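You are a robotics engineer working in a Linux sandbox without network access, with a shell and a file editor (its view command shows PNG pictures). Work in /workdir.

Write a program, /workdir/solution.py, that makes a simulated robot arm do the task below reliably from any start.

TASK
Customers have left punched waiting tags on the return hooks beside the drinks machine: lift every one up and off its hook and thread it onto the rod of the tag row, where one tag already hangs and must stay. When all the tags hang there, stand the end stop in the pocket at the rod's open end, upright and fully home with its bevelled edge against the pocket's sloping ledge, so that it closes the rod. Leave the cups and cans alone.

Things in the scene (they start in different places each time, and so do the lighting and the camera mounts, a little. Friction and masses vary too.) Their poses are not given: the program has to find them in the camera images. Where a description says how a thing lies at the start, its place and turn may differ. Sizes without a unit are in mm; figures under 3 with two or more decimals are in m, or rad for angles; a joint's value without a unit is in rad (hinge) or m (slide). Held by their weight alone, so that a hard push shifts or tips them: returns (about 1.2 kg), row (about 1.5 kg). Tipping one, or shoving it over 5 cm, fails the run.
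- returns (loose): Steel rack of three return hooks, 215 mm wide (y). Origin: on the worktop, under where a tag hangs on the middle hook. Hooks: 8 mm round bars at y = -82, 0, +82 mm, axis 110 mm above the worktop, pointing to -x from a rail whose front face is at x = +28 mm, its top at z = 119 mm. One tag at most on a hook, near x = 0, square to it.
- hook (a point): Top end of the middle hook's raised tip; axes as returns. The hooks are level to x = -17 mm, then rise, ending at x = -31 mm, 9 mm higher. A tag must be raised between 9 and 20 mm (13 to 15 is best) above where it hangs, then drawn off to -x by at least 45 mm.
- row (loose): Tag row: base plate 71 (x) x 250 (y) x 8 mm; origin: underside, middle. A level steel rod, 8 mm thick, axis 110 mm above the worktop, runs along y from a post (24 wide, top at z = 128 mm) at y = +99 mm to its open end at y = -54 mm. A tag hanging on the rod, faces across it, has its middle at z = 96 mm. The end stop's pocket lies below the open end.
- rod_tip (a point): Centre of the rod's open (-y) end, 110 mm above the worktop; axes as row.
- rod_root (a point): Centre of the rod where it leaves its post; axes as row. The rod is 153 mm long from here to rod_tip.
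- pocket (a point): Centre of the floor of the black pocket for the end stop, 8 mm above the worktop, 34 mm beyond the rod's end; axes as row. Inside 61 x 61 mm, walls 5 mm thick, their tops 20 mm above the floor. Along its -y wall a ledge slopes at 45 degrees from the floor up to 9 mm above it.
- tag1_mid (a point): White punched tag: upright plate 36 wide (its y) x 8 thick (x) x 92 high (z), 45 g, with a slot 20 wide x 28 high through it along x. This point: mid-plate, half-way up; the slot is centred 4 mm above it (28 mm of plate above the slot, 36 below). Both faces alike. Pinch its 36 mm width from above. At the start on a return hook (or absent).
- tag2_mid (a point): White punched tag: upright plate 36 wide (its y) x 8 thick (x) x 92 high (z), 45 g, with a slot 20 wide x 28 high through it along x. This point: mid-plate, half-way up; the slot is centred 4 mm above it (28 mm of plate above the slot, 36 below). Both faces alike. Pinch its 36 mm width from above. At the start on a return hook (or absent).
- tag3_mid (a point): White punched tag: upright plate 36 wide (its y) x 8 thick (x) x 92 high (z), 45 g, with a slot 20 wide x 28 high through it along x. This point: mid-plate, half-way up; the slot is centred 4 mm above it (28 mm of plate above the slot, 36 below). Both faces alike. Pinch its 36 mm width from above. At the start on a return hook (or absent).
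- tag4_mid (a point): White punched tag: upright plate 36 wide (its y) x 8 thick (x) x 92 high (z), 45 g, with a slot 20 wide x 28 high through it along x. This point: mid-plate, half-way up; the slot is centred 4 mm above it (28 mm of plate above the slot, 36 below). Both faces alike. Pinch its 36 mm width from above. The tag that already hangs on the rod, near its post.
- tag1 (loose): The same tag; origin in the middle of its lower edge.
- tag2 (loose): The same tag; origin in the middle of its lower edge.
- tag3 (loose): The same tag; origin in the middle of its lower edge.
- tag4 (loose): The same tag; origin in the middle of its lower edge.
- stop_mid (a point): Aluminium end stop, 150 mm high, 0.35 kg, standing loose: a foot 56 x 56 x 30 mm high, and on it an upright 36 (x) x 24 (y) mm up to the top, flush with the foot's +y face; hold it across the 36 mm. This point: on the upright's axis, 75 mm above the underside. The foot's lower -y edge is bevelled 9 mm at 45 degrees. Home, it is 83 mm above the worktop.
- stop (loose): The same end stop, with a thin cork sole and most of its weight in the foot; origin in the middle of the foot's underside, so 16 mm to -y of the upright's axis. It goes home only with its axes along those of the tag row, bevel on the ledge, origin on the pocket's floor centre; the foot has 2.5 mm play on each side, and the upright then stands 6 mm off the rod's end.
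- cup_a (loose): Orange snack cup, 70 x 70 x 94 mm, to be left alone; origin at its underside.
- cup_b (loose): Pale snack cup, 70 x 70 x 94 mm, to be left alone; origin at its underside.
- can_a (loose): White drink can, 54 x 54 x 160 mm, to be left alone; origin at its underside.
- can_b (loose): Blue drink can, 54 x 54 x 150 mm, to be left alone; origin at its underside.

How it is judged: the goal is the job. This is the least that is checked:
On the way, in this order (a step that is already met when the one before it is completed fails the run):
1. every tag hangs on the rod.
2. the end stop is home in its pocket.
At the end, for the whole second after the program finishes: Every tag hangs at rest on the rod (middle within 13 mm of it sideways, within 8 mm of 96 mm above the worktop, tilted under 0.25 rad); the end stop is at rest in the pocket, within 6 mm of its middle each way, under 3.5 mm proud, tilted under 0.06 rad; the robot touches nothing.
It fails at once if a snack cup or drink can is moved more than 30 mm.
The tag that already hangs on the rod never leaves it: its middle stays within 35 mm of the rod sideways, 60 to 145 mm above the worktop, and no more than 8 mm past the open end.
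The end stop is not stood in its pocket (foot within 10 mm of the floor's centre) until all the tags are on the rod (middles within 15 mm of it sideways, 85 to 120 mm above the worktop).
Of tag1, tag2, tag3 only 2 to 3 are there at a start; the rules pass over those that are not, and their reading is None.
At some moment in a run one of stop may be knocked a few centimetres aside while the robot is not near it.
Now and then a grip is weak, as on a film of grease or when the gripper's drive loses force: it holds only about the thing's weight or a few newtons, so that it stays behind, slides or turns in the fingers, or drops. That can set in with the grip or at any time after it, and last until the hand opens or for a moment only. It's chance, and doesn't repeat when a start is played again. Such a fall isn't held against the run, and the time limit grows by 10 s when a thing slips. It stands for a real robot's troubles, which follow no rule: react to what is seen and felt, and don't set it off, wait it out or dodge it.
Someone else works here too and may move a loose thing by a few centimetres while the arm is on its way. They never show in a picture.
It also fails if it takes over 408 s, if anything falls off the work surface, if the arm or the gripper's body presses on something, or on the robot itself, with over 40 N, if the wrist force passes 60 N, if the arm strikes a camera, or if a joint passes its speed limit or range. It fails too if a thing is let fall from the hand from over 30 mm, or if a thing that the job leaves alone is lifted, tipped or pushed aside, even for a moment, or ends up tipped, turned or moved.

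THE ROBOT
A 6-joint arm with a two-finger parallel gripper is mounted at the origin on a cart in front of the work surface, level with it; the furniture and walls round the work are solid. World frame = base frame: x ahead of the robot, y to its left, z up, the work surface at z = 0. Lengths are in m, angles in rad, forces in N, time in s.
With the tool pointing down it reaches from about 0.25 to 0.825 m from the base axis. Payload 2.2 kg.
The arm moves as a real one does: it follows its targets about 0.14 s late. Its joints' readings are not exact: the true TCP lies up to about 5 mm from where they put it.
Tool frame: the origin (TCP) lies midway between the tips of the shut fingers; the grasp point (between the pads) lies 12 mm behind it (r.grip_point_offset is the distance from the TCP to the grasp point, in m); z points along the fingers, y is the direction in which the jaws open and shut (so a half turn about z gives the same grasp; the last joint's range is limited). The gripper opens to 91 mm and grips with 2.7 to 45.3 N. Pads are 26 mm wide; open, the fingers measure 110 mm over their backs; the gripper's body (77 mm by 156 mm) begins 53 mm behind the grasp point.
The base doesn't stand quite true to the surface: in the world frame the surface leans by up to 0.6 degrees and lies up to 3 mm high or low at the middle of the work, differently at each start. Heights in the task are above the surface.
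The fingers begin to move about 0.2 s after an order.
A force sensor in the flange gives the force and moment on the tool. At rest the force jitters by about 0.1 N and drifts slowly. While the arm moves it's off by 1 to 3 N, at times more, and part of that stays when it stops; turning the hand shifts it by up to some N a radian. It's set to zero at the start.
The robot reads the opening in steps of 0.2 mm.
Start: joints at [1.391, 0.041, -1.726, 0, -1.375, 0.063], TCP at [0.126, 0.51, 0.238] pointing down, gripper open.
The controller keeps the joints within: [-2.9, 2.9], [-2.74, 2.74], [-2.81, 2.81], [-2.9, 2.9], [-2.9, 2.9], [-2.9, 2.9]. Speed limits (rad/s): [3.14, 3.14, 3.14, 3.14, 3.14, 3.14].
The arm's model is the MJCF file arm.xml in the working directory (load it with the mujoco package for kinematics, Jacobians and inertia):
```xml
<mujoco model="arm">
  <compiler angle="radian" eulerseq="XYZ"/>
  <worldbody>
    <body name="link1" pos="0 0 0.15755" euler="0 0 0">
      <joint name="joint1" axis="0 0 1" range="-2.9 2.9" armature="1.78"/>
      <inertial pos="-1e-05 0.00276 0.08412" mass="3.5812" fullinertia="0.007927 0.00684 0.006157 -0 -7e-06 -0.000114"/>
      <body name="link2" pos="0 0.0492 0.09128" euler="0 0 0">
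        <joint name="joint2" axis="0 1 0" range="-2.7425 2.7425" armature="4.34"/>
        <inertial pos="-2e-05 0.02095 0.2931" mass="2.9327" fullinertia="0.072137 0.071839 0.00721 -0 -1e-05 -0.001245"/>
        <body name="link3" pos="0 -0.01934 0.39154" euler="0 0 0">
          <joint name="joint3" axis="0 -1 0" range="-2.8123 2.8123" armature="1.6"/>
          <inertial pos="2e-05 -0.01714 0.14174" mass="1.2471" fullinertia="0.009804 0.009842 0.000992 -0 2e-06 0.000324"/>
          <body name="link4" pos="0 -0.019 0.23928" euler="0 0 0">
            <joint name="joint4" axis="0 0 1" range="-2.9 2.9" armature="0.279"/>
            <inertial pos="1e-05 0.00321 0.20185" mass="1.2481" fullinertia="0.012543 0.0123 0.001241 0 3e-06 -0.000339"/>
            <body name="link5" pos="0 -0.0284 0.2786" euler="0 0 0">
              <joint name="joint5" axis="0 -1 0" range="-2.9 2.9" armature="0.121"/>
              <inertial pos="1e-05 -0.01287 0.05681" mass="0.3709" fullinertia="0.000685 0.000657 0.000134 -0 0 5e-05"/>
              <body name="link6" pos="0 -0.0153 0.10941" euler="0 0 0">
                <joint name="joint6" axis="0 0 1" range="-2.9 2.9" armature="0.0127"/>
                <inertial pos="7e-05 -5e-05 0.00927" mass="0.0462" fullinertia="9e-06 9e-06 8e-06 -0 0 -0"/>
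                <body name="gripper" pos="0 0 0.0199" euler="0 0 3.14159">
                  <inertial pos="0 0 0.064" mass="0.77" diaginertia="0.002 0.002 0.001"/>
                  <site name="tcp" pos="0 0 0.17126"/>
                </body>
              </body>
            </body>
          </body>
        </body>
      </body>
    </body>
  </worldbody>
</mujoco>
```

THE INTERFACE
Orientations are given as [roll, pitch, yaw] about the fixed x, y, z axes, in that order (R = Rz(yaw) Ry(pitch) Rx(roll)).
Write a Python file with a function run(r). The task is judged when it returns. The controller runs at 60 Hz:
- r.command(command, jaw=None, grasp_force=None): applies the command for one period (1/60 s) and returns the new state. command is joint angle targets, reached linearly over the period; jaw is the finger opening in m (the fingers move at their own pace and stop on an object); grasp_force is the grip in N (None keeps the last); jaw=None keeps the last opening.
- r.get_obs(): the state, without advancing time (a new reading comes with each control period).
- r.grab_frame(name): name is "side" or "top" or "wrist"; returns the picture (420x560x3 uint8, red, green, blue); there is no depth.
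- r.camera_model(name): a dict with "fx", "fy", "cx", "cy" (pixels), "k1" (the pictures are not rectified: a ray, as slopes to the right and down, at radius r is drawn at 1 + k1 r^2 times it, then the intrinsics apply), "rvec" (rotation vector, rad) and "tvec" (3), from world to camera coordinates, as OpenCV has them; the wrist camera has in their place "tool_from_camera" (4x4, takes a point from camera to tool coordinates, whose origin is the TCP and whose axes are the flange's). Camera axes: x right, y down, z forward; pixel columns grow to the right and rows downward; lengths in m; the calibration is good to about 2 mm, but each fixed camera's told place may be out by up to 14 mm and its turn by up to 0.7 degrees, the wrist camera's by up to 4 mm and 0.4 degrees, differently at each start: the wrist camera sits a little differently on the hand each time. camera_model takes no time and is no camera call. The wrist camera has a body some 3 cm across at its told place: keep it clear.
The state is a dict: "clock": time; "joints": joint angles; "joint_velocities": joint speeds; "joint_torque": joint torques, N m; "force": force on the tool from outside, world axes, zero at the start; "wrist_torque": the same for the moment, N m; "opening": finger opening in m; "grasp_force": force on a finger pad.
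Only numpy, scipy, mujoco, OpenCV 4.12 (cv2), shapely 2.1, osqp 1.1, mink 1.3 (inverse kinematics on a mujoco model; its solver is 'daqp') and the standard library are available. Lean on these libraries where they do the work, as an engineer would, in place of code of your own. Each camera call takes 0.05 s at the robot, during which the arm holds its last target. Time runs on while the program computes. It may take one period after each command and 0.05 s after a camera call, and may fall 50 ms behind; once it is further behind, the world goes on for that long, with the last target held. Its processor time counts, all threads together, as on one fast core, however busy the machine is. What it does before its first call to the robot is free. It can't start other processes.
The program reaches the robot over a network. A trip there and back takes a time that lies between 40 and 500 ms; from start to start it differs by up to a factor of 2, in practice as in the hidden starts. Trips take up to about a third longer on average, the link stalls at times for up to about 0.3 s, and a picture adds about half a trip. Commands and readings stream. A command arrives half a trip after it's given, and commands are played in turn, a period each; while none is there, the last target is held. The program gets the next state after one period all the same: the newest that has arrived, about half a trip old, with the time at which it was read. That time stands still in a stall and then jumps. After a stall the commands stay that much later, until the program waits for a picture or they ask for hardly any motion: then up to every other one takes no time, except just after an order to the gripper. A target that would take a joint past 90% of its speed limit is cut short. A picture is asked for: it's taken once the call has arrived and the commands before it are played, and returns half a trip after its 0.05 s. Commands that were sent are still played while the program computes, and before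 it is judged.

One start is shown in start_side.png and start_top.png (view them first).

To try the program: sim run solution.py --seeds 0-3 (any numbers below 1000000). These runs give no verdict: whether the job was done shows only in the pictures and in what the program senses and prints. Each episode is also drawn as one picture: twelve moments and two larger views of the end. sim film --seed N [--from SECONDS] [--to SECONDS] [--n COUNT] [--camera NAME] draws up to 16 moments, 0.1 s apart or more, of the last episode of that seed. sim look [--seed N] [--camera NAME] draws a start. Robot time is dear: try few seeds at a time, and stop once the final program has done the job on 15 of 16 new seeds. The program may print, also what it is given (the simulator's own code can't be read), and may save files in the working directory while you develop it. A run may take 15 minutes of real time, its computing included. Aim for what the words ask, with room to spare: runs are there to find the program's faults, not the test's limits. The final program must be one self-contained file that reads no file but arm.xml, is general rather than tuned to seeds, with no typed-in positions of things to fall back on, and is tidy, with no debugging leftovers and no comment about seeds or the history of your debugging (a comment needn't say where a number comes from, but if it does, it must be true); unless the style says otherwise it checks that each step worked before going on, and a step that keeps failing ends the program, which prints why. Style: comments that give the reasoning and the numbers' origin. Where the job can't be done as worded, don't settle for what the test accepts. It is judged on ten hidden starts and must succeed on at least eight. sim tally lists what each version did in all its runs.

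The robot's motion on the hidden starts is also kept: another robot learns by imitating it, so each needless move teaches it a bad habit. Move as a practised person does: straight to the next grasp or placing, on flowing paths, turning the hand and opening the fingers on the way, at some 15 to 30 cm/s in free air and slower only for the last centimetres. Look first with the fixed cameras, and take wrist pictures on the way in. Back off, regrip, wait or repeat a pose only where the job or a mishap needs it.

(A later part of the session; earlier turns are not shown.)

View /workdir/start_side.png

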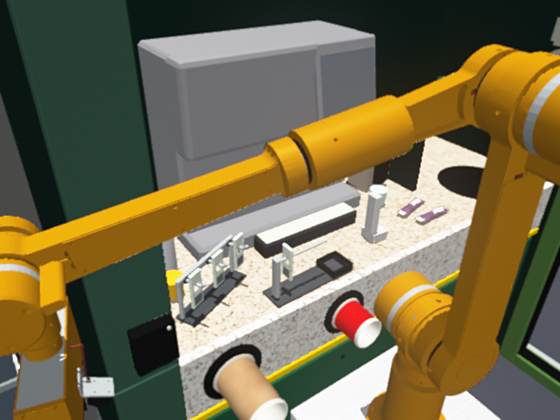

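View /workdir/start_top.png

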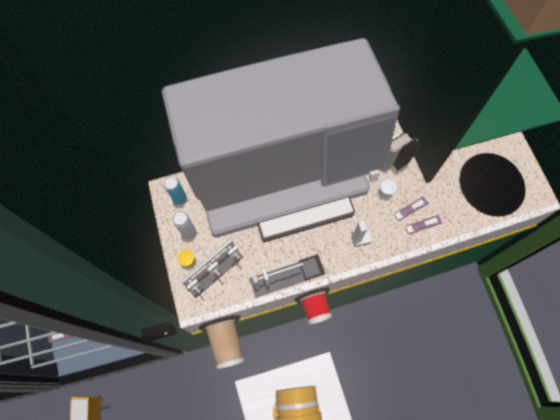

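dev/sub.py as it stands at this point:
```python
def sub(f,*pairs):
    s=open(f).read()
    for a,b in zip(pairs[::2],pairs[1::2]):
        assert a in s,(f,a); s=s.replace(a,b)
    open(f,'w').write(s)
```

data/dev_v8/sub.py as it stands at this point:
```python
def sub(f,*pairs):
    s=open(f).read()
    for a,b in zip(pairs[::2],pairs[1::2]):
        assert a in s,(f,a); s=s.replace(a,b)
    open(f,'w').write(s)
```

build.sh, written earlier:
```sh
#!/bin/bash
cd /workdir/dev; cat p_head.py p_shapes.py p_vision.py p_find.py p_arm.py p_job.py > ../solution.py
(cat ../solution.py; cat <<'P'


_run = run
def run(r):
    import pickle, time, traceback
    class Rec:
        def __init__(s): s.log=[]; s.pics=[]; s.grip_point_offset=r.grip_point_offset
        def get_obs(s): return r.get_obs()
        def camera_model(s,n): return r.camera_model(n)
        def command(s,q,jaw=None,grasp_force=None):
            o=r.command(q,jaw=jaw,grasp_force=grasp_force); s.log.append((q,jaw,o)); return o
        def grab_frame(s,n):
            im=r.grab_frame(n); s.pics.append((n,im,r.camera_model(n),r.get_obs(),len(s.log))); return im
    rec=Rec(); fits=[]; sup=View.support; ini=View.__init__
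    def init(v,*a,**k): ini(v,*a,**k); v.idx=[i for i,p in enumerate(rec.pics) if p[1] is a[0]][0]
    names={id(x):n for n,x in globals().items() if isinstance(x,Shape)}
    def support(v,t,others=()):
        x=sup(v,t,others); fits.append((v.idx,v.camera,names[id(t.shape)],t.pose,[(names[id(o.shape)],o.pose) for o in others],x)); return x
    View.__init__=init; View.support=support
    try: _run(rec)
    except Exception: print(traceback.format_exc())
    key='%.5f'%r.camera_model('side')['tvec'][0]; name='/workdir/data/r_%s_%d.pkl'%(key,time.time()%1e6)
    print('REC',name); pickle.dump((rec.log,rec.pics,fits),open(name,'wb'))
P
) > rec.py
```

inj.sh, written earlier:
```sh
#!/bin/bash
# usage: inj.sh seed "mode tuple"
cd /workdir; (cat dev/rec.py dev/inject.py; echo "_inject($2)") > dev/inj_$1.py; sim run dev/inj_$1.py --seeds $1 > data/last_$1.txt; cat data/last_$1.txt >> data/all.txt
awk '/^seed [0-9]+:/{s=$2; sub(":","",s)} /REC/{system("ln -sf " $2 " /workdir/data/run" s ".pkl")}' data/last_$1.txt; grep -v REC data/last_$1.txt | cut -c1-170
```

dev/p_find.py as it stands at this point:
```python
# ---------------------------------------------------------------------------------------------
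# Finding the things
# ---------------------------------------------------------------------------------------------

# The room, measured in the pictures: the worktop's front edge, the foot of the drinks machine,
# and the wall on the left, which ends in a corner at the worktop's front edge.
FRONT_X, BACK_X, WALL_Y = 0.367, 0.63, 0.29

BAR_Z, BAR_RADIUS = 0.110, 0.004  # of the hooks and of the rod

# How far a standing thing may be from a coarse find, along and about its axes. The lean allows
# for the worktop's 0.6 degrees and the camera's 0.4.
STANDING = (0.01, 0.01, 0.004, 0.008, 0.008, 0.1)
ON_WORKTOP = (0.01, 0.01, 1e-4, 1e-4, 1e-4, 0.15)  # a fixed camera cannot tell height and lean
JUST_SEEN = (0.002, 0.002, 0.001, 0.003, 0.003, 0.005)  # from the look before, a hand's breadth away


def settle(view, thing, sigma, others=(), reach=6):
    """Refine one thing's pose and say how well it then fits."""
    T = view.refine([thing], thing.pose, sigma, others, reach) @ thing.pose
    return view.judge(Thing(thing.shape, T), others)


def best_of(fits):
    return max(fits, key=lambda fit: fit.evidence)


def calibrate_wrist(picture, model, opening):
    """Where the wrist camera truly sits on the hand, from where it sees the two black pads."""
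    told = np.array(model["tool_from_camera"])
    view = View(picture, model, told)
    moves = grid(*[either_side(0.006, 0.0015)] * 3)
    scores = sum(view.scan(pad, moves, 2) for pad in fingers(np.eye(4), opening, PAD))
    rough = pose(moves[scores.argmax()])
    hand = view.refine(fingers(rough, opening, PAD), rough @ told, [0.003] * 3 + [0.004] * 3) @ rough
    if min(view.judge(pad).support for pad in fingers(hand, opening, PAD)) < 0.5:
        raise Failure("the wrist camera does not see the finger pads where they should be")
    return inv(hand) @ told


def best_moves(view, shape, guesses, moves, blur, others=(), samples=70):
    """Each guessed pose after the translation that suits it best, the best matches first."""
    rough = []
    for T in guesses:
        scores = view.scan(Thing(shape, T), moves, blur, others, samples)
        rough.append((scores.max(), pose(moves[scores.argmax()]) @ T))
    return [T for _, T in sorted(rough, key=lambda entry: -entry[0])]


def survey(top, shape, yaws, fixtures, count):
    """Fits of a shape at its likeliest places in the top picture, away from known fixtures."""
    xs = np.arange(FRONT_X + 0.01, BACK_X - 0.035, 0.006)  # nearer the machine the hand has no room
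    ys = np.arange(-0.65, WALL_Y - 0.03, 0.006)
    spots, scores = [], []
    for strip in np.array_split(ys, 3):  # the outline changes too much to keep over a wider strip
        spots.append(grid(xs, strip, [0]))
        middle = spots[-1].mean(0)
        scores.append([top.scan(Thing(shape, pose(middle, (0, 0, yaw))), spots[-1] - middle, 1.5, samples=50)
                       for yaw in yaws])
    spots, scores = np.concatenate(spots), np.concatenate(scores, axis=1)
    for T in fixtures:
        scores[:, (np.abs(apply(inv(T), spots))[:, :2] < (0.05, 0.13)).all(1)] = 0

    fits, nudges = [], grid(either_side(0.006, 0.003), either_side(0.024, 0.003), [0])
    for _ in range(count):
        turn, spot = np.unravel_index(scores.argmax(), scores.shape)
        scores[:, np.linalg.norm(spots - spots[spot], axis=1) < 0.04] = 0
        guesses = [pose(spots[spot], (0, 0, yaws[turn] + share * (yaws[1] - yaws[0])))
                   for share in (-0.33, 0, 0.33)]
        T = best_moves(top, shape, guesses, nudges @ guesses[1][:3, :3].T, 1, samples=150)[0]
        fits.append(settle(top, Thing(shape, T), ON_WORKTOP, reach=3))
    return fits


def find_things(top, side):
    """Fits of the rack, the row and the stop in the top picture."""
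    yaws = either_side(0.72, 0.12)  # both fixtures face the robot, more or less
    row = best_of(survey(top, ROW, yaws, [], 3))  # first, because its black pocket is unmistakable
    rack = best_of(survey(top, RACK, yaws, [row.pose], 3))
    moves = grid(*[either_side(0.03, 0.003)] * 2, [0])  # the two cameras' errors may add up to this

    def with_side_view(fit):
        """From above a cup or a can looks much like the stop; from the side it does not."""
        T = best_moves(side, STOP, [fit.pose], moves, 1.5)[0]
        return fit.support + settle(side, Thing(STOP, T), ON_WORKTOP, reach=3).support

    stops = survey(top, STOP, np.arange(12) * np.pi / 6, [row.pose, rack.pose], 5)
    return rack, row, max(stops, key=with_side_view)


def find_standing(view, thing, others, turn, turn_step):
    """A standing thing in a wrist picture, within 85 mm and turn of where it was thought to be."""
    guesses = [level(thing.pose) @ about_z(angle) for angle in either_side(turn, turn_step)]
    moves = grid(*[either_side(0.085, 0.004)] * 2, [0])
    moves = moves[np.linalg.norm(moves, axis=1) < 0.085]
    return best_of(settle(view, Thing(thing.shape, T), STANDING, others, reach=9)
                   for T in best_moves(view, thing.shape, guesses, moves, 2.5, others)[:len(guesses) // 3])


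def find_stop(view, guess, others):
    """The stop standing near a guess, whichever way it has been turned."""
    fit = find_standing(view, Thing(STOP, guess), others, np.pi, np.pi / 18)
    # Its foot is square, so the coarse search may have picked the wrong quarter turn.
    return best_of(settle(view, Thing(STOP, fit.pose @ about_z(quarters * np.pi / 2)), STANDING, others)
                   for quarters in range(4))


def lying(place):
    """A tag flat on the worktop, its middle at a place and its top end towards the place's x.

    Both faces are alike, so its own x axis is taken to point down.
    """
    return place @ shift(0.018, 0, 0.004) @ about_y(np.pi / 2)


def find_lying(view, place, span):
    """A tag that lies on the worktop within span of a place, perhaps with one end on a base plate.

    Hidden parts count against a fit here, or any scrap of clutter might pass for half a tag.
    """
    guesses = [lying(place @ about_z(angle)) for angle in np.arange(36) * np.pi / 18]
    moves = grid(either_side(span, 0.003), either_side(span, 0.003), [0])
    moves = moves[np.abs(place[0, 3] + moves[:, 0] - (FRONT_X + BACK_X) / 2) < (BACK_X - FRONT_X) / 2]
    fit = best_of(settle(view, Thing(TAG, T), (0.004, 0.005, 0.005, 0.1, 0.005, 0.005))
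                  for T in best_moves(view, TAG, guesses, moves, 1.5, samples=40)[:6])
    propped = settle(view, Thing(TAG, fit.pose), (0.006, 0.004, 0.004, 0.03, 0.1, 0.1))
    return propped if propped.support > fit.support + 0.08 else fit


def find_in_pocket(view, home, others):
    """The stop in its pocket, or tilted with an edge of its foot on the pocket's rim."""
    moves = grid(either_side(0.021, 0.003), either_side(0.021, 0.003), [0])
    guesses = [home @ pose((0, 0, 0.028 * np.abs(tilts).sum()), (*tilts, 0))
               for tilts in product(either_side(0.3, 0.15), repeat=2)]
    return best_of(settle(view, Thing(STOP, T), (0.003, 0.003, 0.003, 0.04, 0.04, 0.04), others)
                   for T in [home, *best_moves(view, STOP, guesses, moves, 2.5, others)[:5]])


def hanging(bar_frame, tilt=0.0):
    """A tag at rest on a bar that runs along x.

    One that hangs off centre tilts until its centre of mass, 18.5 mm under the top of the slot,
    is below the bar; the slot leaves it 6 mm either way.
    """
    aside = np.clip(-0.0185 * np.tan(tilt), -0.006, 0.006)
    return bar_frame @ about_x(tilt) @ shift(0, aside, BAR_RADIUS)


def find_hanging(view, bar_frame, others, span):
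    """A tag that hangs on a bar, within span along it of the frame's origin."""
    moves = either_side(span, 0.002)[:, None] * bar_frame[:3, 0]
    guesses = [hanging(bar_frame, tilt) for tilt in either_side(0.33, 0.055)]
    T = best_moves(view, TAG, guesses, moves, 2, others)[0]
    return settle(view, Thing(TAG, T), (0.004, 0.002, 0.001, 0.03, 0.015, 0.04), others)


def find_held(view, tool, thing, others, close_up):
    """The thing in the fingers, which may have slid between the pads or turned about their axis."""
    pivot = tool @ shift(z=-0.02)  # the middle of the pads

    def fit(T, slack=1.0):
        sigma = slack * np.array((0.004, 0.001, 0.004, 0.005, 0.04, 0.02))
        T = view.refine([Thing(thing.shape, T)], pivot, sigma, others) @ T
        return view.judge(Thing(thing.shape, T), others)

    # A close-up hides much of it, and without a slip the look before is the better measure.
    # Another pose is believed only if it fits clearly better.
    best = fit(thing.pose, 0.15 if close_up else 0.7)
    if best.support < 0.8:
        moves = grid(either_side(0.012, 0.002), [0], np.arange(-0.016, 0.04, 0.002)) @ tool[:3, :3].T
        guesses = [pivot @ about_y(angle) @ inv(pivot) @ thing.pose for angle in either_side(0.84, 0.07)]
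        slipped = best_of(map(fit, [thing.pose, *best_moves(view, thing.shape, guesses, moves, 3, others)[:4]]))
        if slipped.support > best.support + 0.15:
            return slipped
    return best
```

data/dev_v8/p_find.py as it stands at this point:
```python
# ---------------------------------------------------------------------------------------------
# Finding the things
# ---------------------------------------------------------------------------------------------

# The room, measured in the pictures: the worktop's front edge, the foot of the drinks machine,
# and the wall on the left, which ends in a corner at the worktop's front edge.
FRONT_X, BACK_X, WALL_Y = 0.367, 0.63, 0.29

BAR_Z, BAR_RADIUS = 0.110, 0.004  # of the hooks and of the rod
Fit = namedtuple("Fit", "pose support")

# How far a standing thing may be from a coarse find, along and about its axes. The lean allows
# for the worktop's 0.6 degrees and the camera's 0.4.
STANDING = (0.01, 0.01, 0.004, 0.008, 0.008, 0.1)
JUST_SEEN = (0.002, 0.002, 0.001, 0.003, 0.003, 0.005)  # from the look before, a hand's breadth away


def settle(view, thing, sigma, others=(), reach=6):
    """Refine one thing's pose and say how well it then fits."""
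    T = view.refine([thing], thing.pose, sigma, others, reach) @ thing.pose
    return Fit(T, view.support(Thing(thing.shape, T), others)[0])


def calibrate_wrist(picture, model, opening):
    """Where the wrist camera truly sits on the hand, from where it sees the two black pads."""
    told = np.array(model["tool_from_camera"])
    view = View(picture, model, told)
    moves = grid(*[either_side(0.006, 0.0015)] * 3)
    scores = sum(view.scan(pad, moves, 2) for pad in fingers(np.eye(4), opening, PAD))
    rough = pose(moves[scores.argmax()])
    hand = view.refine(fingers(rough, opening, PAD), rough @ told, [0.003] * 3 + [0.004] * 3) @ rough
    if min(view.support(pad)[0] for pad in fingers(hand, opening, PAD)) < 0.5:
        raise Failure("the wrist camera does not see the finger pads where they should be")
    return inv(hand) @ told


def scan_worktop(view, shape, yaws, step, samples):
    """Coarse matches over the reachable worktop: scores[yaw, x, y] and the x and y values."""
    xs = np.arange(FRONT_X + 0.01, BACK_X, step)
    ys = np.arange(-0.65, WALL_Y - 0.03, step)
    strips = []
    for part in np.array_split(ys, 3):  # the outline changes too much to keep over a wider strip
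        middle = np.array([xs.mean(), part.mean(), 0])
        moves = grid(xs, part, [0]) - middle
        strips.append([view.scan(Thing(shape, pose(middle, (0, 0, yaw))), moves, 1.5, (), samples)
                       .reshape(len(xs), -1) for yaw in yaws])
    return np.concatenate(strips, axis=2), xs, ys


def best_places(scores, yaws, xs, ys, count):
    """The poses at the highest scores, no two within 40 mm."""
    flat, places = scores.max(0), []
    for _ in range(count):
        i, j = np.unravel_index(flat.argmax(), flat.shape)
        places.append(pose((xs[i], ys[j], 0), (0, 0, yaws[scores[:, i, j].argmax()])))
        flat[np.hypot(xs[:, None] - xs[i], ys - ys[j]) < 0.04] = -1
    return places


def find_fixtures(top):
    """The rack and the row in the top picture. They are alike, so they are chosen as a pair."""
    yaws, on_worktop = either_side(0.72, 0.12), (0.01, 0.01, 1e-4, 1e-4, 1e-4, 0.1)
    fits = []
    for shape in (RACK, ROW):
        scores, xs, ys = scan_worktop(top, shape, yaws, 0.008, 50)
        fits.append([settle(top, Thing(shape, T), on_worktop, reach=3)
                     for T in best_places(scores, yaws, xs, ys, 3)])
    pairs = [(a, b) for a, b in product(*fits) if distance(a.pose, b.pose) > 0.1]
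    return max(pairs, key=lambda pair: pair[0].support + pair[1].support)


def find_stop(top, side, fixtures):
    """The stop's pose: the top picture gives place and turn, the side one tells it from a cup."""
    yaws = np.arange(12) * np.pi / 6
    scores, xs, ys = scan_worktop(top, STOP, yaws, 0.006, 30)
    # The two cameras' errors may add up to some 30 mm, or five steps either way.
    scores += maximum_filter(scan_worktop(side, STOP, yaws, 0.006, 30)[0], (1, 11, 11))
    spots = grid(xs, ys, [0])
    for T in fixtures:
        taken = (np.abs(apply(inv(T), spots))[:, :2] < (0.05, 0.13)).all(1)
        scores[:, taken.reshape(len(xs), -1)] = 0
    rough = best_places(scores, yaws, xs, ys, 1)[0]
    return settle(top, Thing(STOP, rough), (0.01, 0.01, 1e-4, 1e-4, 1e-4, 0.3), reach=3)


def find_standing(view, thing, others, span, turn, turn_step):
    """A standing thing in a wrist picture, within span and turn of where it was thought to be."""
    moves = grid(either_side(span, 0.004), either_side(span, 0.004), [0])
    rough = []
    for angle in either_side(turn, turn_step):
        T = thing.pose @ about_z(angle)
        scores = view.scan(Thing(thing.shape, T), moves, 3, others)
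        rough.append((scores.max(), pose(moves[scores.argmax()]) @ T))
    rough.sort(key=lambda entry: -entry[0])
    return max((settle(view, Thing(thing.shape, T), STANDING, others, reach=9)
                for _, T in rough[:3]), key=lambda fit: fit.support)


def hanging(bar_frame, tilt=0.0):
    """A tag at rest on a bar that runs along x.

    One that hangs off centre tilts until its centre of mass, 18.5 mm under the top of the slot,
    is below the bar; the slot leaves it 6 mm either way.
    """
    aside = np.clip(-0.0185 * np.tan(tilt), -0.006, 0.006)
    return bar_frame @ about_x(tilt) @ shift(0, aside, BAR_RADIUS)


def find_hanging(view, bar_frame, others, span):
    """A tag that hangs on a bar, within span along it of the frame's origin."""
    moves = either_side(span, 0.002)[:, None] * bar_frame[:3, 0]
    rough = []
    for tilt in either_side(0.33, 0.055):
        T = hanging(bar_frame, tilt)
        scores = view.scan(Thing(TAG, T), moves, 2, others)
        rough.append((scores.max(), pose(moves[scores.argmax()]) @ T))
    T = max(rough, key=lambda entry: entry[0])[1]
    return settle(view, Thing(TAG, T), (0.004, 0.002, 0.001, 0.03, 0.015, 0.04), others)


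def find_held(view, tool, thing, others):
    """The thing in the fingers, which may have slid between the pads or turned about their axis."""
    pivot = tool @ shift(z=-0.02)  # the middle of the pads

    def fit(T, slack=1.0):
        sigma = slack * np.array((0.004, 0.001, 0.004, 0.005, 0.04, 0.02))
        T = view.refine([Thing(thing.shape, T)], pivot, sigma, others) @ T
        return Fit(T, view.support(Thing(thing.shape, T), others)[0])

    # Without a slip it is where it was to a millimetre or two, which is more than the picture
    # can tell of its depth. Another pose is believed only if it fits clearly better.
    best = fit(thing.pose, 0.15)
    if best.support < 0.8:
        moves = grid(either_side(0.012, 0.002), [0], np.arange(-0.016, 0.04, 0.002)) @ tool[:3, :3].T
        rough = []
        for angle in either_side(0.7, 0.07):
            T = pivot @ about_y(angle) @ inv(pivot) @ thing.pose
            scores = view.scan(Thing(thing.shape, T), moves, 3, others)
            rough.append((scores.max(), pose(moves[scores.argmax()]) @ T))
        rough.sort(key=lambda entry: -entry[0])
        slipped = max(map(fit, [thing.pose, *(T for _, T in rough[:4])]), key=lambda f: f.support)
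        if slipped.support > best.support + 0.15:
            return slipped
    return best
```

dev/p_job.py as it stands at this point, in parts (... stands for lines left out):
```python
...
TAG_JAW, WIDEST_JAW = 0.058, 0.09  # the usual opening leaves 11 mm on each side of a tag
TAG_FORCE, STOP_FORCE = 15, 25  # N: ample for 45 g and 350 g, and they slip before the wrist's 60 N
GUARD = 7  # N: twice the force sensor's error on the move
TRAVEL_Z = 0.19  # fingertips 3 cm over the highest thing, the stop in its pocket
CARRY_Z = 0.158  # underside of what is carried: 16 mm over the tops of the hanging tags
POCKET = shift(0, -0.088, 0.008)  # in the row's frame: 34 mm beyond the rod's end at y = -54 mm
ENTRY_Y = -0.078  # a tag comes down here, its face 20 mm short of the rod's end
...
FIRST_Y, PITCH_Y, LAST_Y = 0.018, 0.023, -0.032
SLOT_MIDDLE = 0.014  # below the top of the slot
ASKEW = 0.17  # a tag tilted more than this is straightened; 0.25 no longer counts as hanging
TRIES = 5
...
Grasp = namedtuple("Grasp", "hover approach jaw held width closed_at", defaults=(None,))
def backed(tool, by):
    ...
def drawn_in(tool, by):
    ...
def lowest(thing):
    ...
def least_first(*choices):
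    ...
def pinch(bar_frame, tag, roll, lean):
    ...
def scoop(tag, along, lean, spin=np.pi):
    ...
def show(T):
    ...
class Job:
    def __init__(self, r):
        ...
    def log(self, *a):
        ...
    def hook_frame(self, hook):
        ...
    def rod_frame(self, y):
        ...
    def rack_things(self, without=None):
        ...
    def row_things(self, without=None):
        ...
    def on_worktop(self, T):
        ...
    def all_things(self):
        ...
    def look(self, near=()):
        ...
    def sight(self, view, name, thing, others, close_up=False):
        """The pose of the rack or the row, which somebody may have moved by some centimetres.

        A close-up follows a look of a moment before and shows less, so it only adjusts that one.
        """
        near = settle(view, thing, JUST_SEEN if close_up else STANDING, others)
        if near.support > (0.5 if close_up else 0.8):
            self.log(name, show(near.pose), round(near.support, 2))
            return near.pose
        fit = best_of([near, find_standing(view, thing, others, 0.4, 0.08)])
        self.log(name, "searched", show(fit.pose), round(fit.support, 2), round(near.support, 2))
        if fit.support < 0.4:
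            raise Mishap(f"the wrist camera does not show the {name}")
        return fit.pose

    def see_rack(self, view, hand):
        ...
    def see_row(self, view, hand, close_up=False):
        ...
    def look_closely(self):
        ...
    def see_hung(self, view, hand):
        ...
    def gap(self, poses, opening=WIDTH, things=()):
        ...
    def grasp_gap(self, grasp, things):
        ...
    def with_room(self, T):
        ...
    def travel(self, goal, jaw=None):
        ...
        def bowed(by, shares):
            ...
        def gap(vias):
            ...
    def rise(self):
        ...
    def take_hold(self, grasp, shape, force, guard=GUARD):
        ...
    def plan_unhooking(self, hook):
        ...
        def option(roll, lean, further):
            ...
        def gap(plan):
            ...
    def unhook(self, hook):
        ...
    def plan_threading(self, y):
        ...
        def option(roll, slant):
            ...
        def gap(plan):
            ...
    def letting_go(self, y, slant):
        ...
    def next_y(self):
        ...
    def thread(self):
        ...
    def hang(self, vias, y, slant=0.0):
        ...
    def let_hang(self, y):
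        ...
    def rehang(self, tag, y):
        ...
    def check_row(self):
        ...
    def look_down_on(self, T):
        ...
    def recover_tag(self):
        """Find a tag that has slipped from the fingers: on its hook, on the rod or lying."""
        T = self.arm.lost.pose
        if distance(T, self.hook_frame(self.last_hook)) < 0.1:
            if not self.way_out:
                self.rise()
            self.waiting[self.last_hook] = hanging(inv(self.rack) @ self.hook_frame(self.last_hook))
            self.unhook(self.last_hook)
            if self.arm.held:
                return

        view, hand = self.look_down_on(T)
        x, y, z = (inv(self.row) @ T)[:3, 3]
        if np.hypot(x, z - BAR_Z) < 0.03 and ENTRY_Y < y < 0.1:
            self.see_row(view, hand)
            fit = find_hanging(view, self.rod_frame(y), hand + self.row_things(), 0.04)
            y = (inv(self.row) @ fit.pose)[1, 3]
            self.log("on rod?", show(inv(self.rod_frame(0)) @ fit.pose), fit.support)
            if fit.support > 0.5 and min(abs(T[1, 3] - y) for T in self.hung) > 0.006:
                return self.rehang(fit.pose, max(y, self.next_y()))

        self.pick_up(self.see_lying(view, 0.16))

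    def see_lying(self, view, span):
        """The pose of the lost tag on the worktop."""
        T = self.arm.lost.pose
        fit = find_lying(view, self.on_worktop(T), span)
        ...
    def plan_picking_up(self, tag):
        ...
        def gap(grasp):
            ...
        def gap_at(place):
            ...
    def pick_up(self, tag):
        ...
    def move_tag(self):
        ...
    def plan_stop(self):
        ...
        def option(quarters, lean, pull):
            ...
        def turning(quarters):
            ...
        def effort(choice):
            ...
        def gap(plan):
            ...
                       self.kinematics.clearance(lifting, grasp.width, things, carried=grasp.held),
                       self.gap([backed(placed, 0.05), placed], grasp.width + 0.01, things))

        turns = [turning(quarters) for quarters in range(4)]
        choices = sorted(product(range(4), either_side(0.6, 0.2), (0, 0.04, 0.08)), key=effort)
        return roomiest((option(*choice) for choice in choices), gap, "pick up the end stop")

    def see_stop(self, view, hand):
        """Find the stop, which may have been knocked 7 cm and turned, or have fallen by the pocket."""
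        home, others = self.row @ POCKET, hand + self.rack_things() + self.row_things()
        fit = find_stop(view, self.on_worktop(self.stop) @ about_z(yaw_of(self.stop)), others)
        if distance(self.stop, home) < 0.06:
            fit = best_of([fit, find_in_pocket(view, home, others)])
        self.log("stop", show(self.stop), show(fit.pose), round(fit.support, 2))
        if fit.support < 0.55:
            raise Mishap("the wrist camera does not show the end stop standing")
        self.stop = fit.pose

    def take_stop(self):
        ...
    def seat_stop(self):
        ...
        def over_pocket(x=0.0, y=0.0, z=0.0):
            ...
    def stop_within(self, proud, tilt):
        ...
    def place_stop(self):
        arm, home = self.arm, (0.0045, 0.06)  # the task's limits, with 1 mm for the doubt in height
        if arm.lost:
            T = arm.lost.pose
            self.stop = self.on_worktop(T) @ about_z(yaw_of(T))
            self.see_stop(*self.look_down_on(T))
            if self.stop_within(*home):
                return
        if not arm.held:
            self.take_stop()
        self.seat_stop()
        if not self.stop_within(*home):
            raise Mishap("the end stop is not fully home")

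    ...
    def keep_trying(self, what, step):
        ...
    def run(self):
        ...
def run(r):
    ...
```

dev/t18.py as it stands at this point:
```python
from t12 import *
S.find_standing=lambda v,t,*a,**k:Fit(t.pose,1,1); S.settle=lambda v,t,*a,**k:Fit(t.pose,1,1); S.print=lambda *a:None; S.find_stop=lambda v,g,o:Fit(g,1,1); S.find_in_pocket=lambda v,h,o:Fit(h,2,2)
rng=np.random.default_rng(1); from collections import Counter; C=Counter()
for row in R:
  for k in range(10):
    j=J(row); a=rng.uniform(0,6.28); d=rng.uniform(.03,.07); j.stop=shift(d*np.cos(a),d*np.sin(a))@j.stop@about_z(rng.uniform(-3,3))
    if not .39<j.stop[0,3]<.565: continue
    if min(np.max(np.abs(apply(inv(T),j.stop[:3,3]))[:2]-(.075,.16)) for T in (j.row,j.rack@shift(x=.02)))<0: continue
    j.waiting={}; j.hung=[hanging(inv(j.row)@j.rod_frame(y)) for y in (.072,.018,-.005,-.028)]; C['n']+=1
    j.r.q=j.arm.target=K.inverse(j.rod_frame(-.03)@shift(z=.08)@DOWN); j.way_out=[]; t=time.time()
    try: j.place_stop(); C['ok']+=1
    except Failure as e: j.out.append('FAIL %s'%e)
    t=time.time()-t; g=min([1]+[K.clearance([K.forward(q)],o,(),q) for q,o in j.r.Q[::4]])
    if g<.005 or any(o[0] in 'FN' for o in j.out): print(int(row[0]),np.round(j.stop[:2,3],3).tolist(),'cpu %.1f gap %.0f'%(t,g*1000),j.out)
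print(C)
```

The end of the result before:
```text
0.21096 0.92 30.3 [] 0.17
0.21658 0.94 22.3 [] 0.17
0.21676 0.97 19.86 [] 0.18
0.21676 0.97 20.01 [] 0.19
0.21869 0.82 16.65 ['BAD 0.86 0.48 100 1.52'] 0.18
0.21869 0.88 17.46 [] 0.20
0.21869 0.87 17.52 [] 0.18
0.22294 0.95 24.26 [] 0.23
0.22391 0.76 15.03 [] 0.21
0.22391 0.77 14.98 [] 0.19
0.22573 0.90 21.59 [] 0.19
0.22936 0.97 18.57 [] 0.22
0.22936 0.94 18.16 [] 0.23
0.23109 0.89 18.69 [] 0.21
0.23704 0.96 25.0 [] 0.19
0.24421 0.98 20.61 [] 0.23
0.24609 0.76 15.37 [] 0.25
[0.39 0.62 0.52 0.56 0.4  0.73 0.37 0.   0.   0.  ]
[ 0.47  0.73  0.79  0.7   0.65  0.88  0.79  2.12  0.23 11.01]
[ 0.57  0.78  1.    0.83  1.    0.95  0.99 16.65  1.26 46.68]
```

```bash
cd /workdir/dev; python3 - <<'E'
from sub import sub
sub('p_find.py','def find_standing(view, thing, others, turn, turn_step):','def find_standing(view, thing, others, span, turn, turn_step):','within 85 mm and turn','within span and turn','either_side(0.085, 0.004)','either_side(span, 0.004)','< 0.085]','< span]',
'def find_stop(view, guess, others):','def find_stop(view, guess, others, span):','standing near a guess','standing within span of a guess','others, np.pi, np.pi / 18)','others, span, np.pi, np.pi / 18)')
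sub('p_job.py','others, 0.4, 0.08)','others, NUDGED, 0.4, 0.08)','def see_stop(self, view, hand):','def see_stop(self, view, hand, span=NUDGED):','about_z(yaw_of(self.stop)), others)','about_z(yaw_of(self.stop)), others, span)',
'''            raise Mishap("the wrist camera does not show the end stop standing")''','''            self.arm.lost = Thing(STOP, self.stop)
            raise Mishap("the wrist camera does not show the end stop standing")''','self.see_stop(*self.look_down_on(T))','self.see_stop(*self.look_down_on(T), FALLEN)','self.see_lying(view, 0.16)','self.see_lying(view, FALLEN)',
'TRIES = 5','''NUDGED, FALLEN = 0.09, 0.16  # how far to search for a thing that was moved, or that was dropped
TRIES = 5''','which may have been knocked 7 cm and turned, or have fallen by the pocket','which may have been knocked aside and turned, or have fallen on the pocket')
for f in ('t12.py','t18.py','t23.py'):
    s=open(f).read().replace('lambda v,g,o:','lambda v,g,o,s:'); open(f,'w').write(s)
E
./build.sh; (./inj.sh 125 "('askew',.3)" > ../data/o1 & ./inj.sh 126 "('stop',1.,(.006,-.003,.03))" > ../data/o2 & ./inj.sh 128 "('lay',-1.9)" > ../data/o3; wait); cat ../data/o1 ../data/o2 ../data/o3 | grep -vE "^ +[0-9.]+ +(hook|hung 0|row|rack|error|rod in)"
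```

```text
seed 125: ran (69.23 s, 4.37 s of it while the program computed)
  peaks (forces smoothed over 0.04 s; joint_speed as a share of its limit): {'wrist_N': 12.55, 'joint_speed': 0.78}; upsets: ['stop was moved 32 mm at 10.1 s']
  printed:
    4.4 grasp [ 497.4   72.   109.3    6.3   -6.4 -527.7] 0.058
    9.5   held [-1.1 -0.2 -2.3 -0.7 -9.3  0.9] 0.86 15.0 0.0358 [-1.2  0.5 -1.1]
    15.1 grasp [ 532.3  147.5  110.2    7.7   -7.2 -527. ] 0.058
    20.3   held [-0.6 -0.2 -2.6 -0.7 -9.7  2.1] 0.82 15.0 0.0358 [-0.7  1.2 -0.7]
    20.3   hung 1 [  18.8    7.6   -2.4 -329.5  -13.2    7.5] 0.73
    22.4   held [ 0.3  0.   0.3 -0.1 -0.  -0.1] 0.73 15.0 0.0358 [-0.9  0.8  0.1]
    24.6   hung 1 [  18.     6.5   -1.9 -366.4   -6.1   -8.2] 0.71
    24.6   hung 2 [ -4.6   0.3   0.3 -21.   -2.3   0.5] 0.86
    While trying to get the tags to hang straight: a tag does not hang as it should
    25.9 on rod? [  17.7    6.7    2.1 -368.9   -8.2  -15.7] 0.7196742894794536
    While trying to get the tags to hang straight: the fingers stopped 37.4 mm apart, pressing 14.5 N
    32.4 on rod? [17.3  0.9  4.2 24.5 -3.7  6.2] 0.7873139136018571
    36.1   hung 1 [ -4.7   0.4   0.3 -17.1  -1.5  -1.9] 0.87
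    36.1   hung 2 [ 17.6   0.7   0.2 -41.4  -4.9  -3.2] 0.79
    38.1 stop [ 478.1 -475.2    3.3    0.     0.  2369.8] [ 500.7 -457.9   -0.7  -11.3    2.1 2355.7] 0.99
    38.1 grasp [ 488.5 -468.7  104.3   -7.6   -5.3  784.9]
    While trying to stand the end stop in its pocket: stop let go
    43.6 stop [ 505.5 -418.8    0.8    0.     0.  1694.2] [  417.6  -430.8    -3.5   -21.5   -14.4 -2850.5] 0.56
    45.9 stop [  417.6  -430.8    -3.5   -21.5   -14.4 -2850.5] [  359.1  -387.6     2.2   -37.6   -19.6 -3132.8] 0.48
    While trying to stand the end stop in its pocket: the wrist camera does not show the end stop standing
    47.4 stop [  417.6  -430.8     0.8     0.      0.  -2850.6] [ 490.2 -335.9    4.9   -1.2   -4.5  160.5] 0.62
    49.5 stop [ 490.2 -335.9    4.9   -1.2   -4.5  160.5] [  495.9  -333.      9.     49.2    -7.8 -2992.9] 0.88
    49.5 grasp [  494.8  -348.5   114.     21.3   -29.2 -1422.3]
    While trying to stand the end stop in its pocket: the fingers stopped 0.5 mm apart, pressing 0.0 N
    54.3 stop [  417.6  -430.8     0.8     0.      0.  -2850.6] [ 488.4 -318.7    1.1   -2.6    3.1 1735.2] 0.61
    56.9 stop [ 488.4 -318.7    1.1   -2.6    3.1 1735.2] [  495.5  -323.2     9.4    11.4   -15.2 -1421. ] 0.9
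    56.9 grasp [  509.3  -320.6   123.7    11.4   -15.2 -1421. ]
    While trying to stand the end stop in its pocket: the fingers stopped 0.5 mm apart, pressing 0.0 N
    62.5 stop [  417.6  -430.8     0.8     0.      0.  -2850.6] [ 489.6 -336.2    5.    -0.4    4.1  165.3] 0.77
    64.9 stop [ 489.6 -336.2    5.    -0.4    4.1  165.3] [  495.8  -333.      8.8    35.4    -8.2 -2992.1] 0.88
    64.9 grasp [  495.7  -348.5   113.8    13.9   -22.4 -1421.4]
    While trying to stand the end stop in its pocket: the fingers stopped 0.5 mm apart, pressing 0.0 N
    Stopped: could not stand the end stop in its pocket in 5 tries
seed 125 drawn, picture: /workdir/pics/film_44_125.png
1 run
seed 126: ran (78.36 s, 4.86 s of it while the program computed)
  peaks (forces smoothed over 0.04 s; joint_speed as a share of its limit): {'wrist_N': 6.65, 'joint_speed': 0.56}; upsets: ['stop was moved 18 mm at 6.1 s', 'stop knocke
  printed:
    5.6 grasp [ 399.1 -322.9  111.4  -11.9    1.2 -236.4] 0.058
    10.6   held [-1.1 -0.1 -0.4  0.2 -0.7  2.1] 0.79 15.0 0.0358 [-0.1 -0.2 -0.3]
    13.0   held [ 0.1 -0.   0.3 -0.1 -1.2  0. ] 0.79 15.0 0.0358 [-0.  -0.8  0. ]
    16.1 grasp [ 416.4 -243.3  110.3  -15.2    2.8 -239.3] 0.058
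    20.8   held [-0.3  0.1 -0.8  1.4 -6.3  6.7] 0.85 15.0 0.0358 [-0.5 -0.1 -0.3]
    20.8   hung 1 [ 19.4  -1.1   0.   42.7 -10.9  -3.1] 0.56
    23.0   held [-0.1 -0.   0.  -0.   0.1  0.2] 0.81 15.0 0.0358 [ 0.  -0.1  0.2]
    26.5 grasp [ 438.5 -162.7  109.8  -13.4    3.9 -238.2] 0.058
    31.2   held [-0.4 -0.2  0.  -2.2 -0.1  4.7] 0.86 15.0 0.0358 [-0.  -0.2 -0.2]
    31.2   hung 1 [ 19.2  -1.    0.   42.9 -11.1   1.6] 0.59
    31.2   hung 2 [-4.   0.1  0.1 -2.7  2.   0.1] 0.8
    33.2   held [-0.1  0.1  0.2 -0.   0.2 -0.1] 0.82 15.0 0.0358 [-0.9 -0.6  2.9]
    35.5   hung 1 [18.5 -1.   0.1 44.   2.8  7.1] 0.64
    35.5   hung 2 [-4.3  0.1  0.2 -6.1 -2.1 -7.6] 0.72
    35.5   hung 3 [-28.3  -0.    0.2  -6.2  -0.4  -2.3] 0.84
    38.3 stop [  432.1  -452.      4.4    -0.     -0.  -1547. ] [  413.1  -383.      1.9    -5.7   -16.  -1794.1] 0.84
    38.3 grasp [  428.2  -385.    116.     -5.7   -16.  -1794.1]
    44.0   held [-1.6 -0.2  1.6 -0.6 -6.4 -0.9] 0.82 24.9 0.024 [-1.1 -0.9 -3.3]
    While trying to stand the end stop in its pocket: stop let go
    47.1 stop [468.8 -54.7  -0.9   0.    0.  175.6] [ 476.3  -48.8   17.5   35.8 -429.1  165.5] 0.71
    49.7 stop [ 476.3  -48.8   17.5   35.8 -429.1  165.5] [ 452.9  -50.8   18.3    6.3 -316.1  167.1] 0.68
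    49.7 grasp [ 417.9  -38.4  117.8 -248.8 -258.9 1723.2]
    While trying to stand the end stop in its pocket: the fingers stopped 41.3 mm apart, pressing 23.3 N
    55.5 stop [468.8 -54.7  -0.9   0.    0.  175.6] [ 475.8  -46.9   22.    23.4 -364.7  170.1] 0.71
    57.4 stop [ 475.8  -46.9   22.    23.4 -364.7  170.1] [ 454.1  -50.8   17.8    9.7 -295.   171.9] 0.65
    57.4 grasp [ 421.1  -38.7  118.  -229.2 -244.9 1729.9]
    While trying to stand the end stop in its pocket: the fingers stopped 41.0 mm apart, pressing 23.3 N
    63.2 stop [468.8 -54.7  -0.9   0.    0.  175.6] [ 474.2  -47.    21.9   23.9 -348.7  168. ] 0.71
    65.3 stop [ 474.2  -47.    21.9   23.9 -348.7  168. ] [ 454.6  -51.    16.8   12.8 -292.6  173.6] 0.64
    65.3 grasp [ 421.8  -39.2  117.2 -224.9 -245.5 1731.8]
    While trying to stand the end stop in its pocket: the fingers stopped 40.6 mm apart, pressing 23.4 N
    71.0 stop [468.8 -54.7  -0.9   0.    0.  175.6] [ 473.3  -47.5   20.7   22.8 -356.8  181.5] 0.71
    73.1 stop [ 473.3  -47.5   20.7   22.8 -356.8  181.5] [ 455.4  -51.    14.5   20.3 -293.5  173.5] 0.68
    73.1 grasp [ 422.6  -40.   114.9 -219.6 -252.3 1731.6]
    While trying to stand the end stop in its pocket: the fingers stopped 39.8 mm apart, pressing 22.8 N
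    Stopped: could not stand the end stop in its pocket in 5 tries
seed 126 drawn, picture: /workdir/pics/film_43_126.png
1 run
seed 128: ran (8.32 s, 0.61 s of it while the program computed)
  peaks (forces smoothed over 0.04 s; joint_speed as a share of its limit): {'wrist_N': 0.76, 'joint_speed': 0.27}
  printed:
    5.2 grasp [ 453.5 -126.8  109.8    1.5   -4.2  -42.5] 0.058
    LAY (np.float64(0.020128679924278914), np.float64(0.52), np.float64(-0.2699999999999999))
    Stopped: no room to travel
seed 128 drawn, picture: /workdir/pics/film_42_128.png
1 run
```

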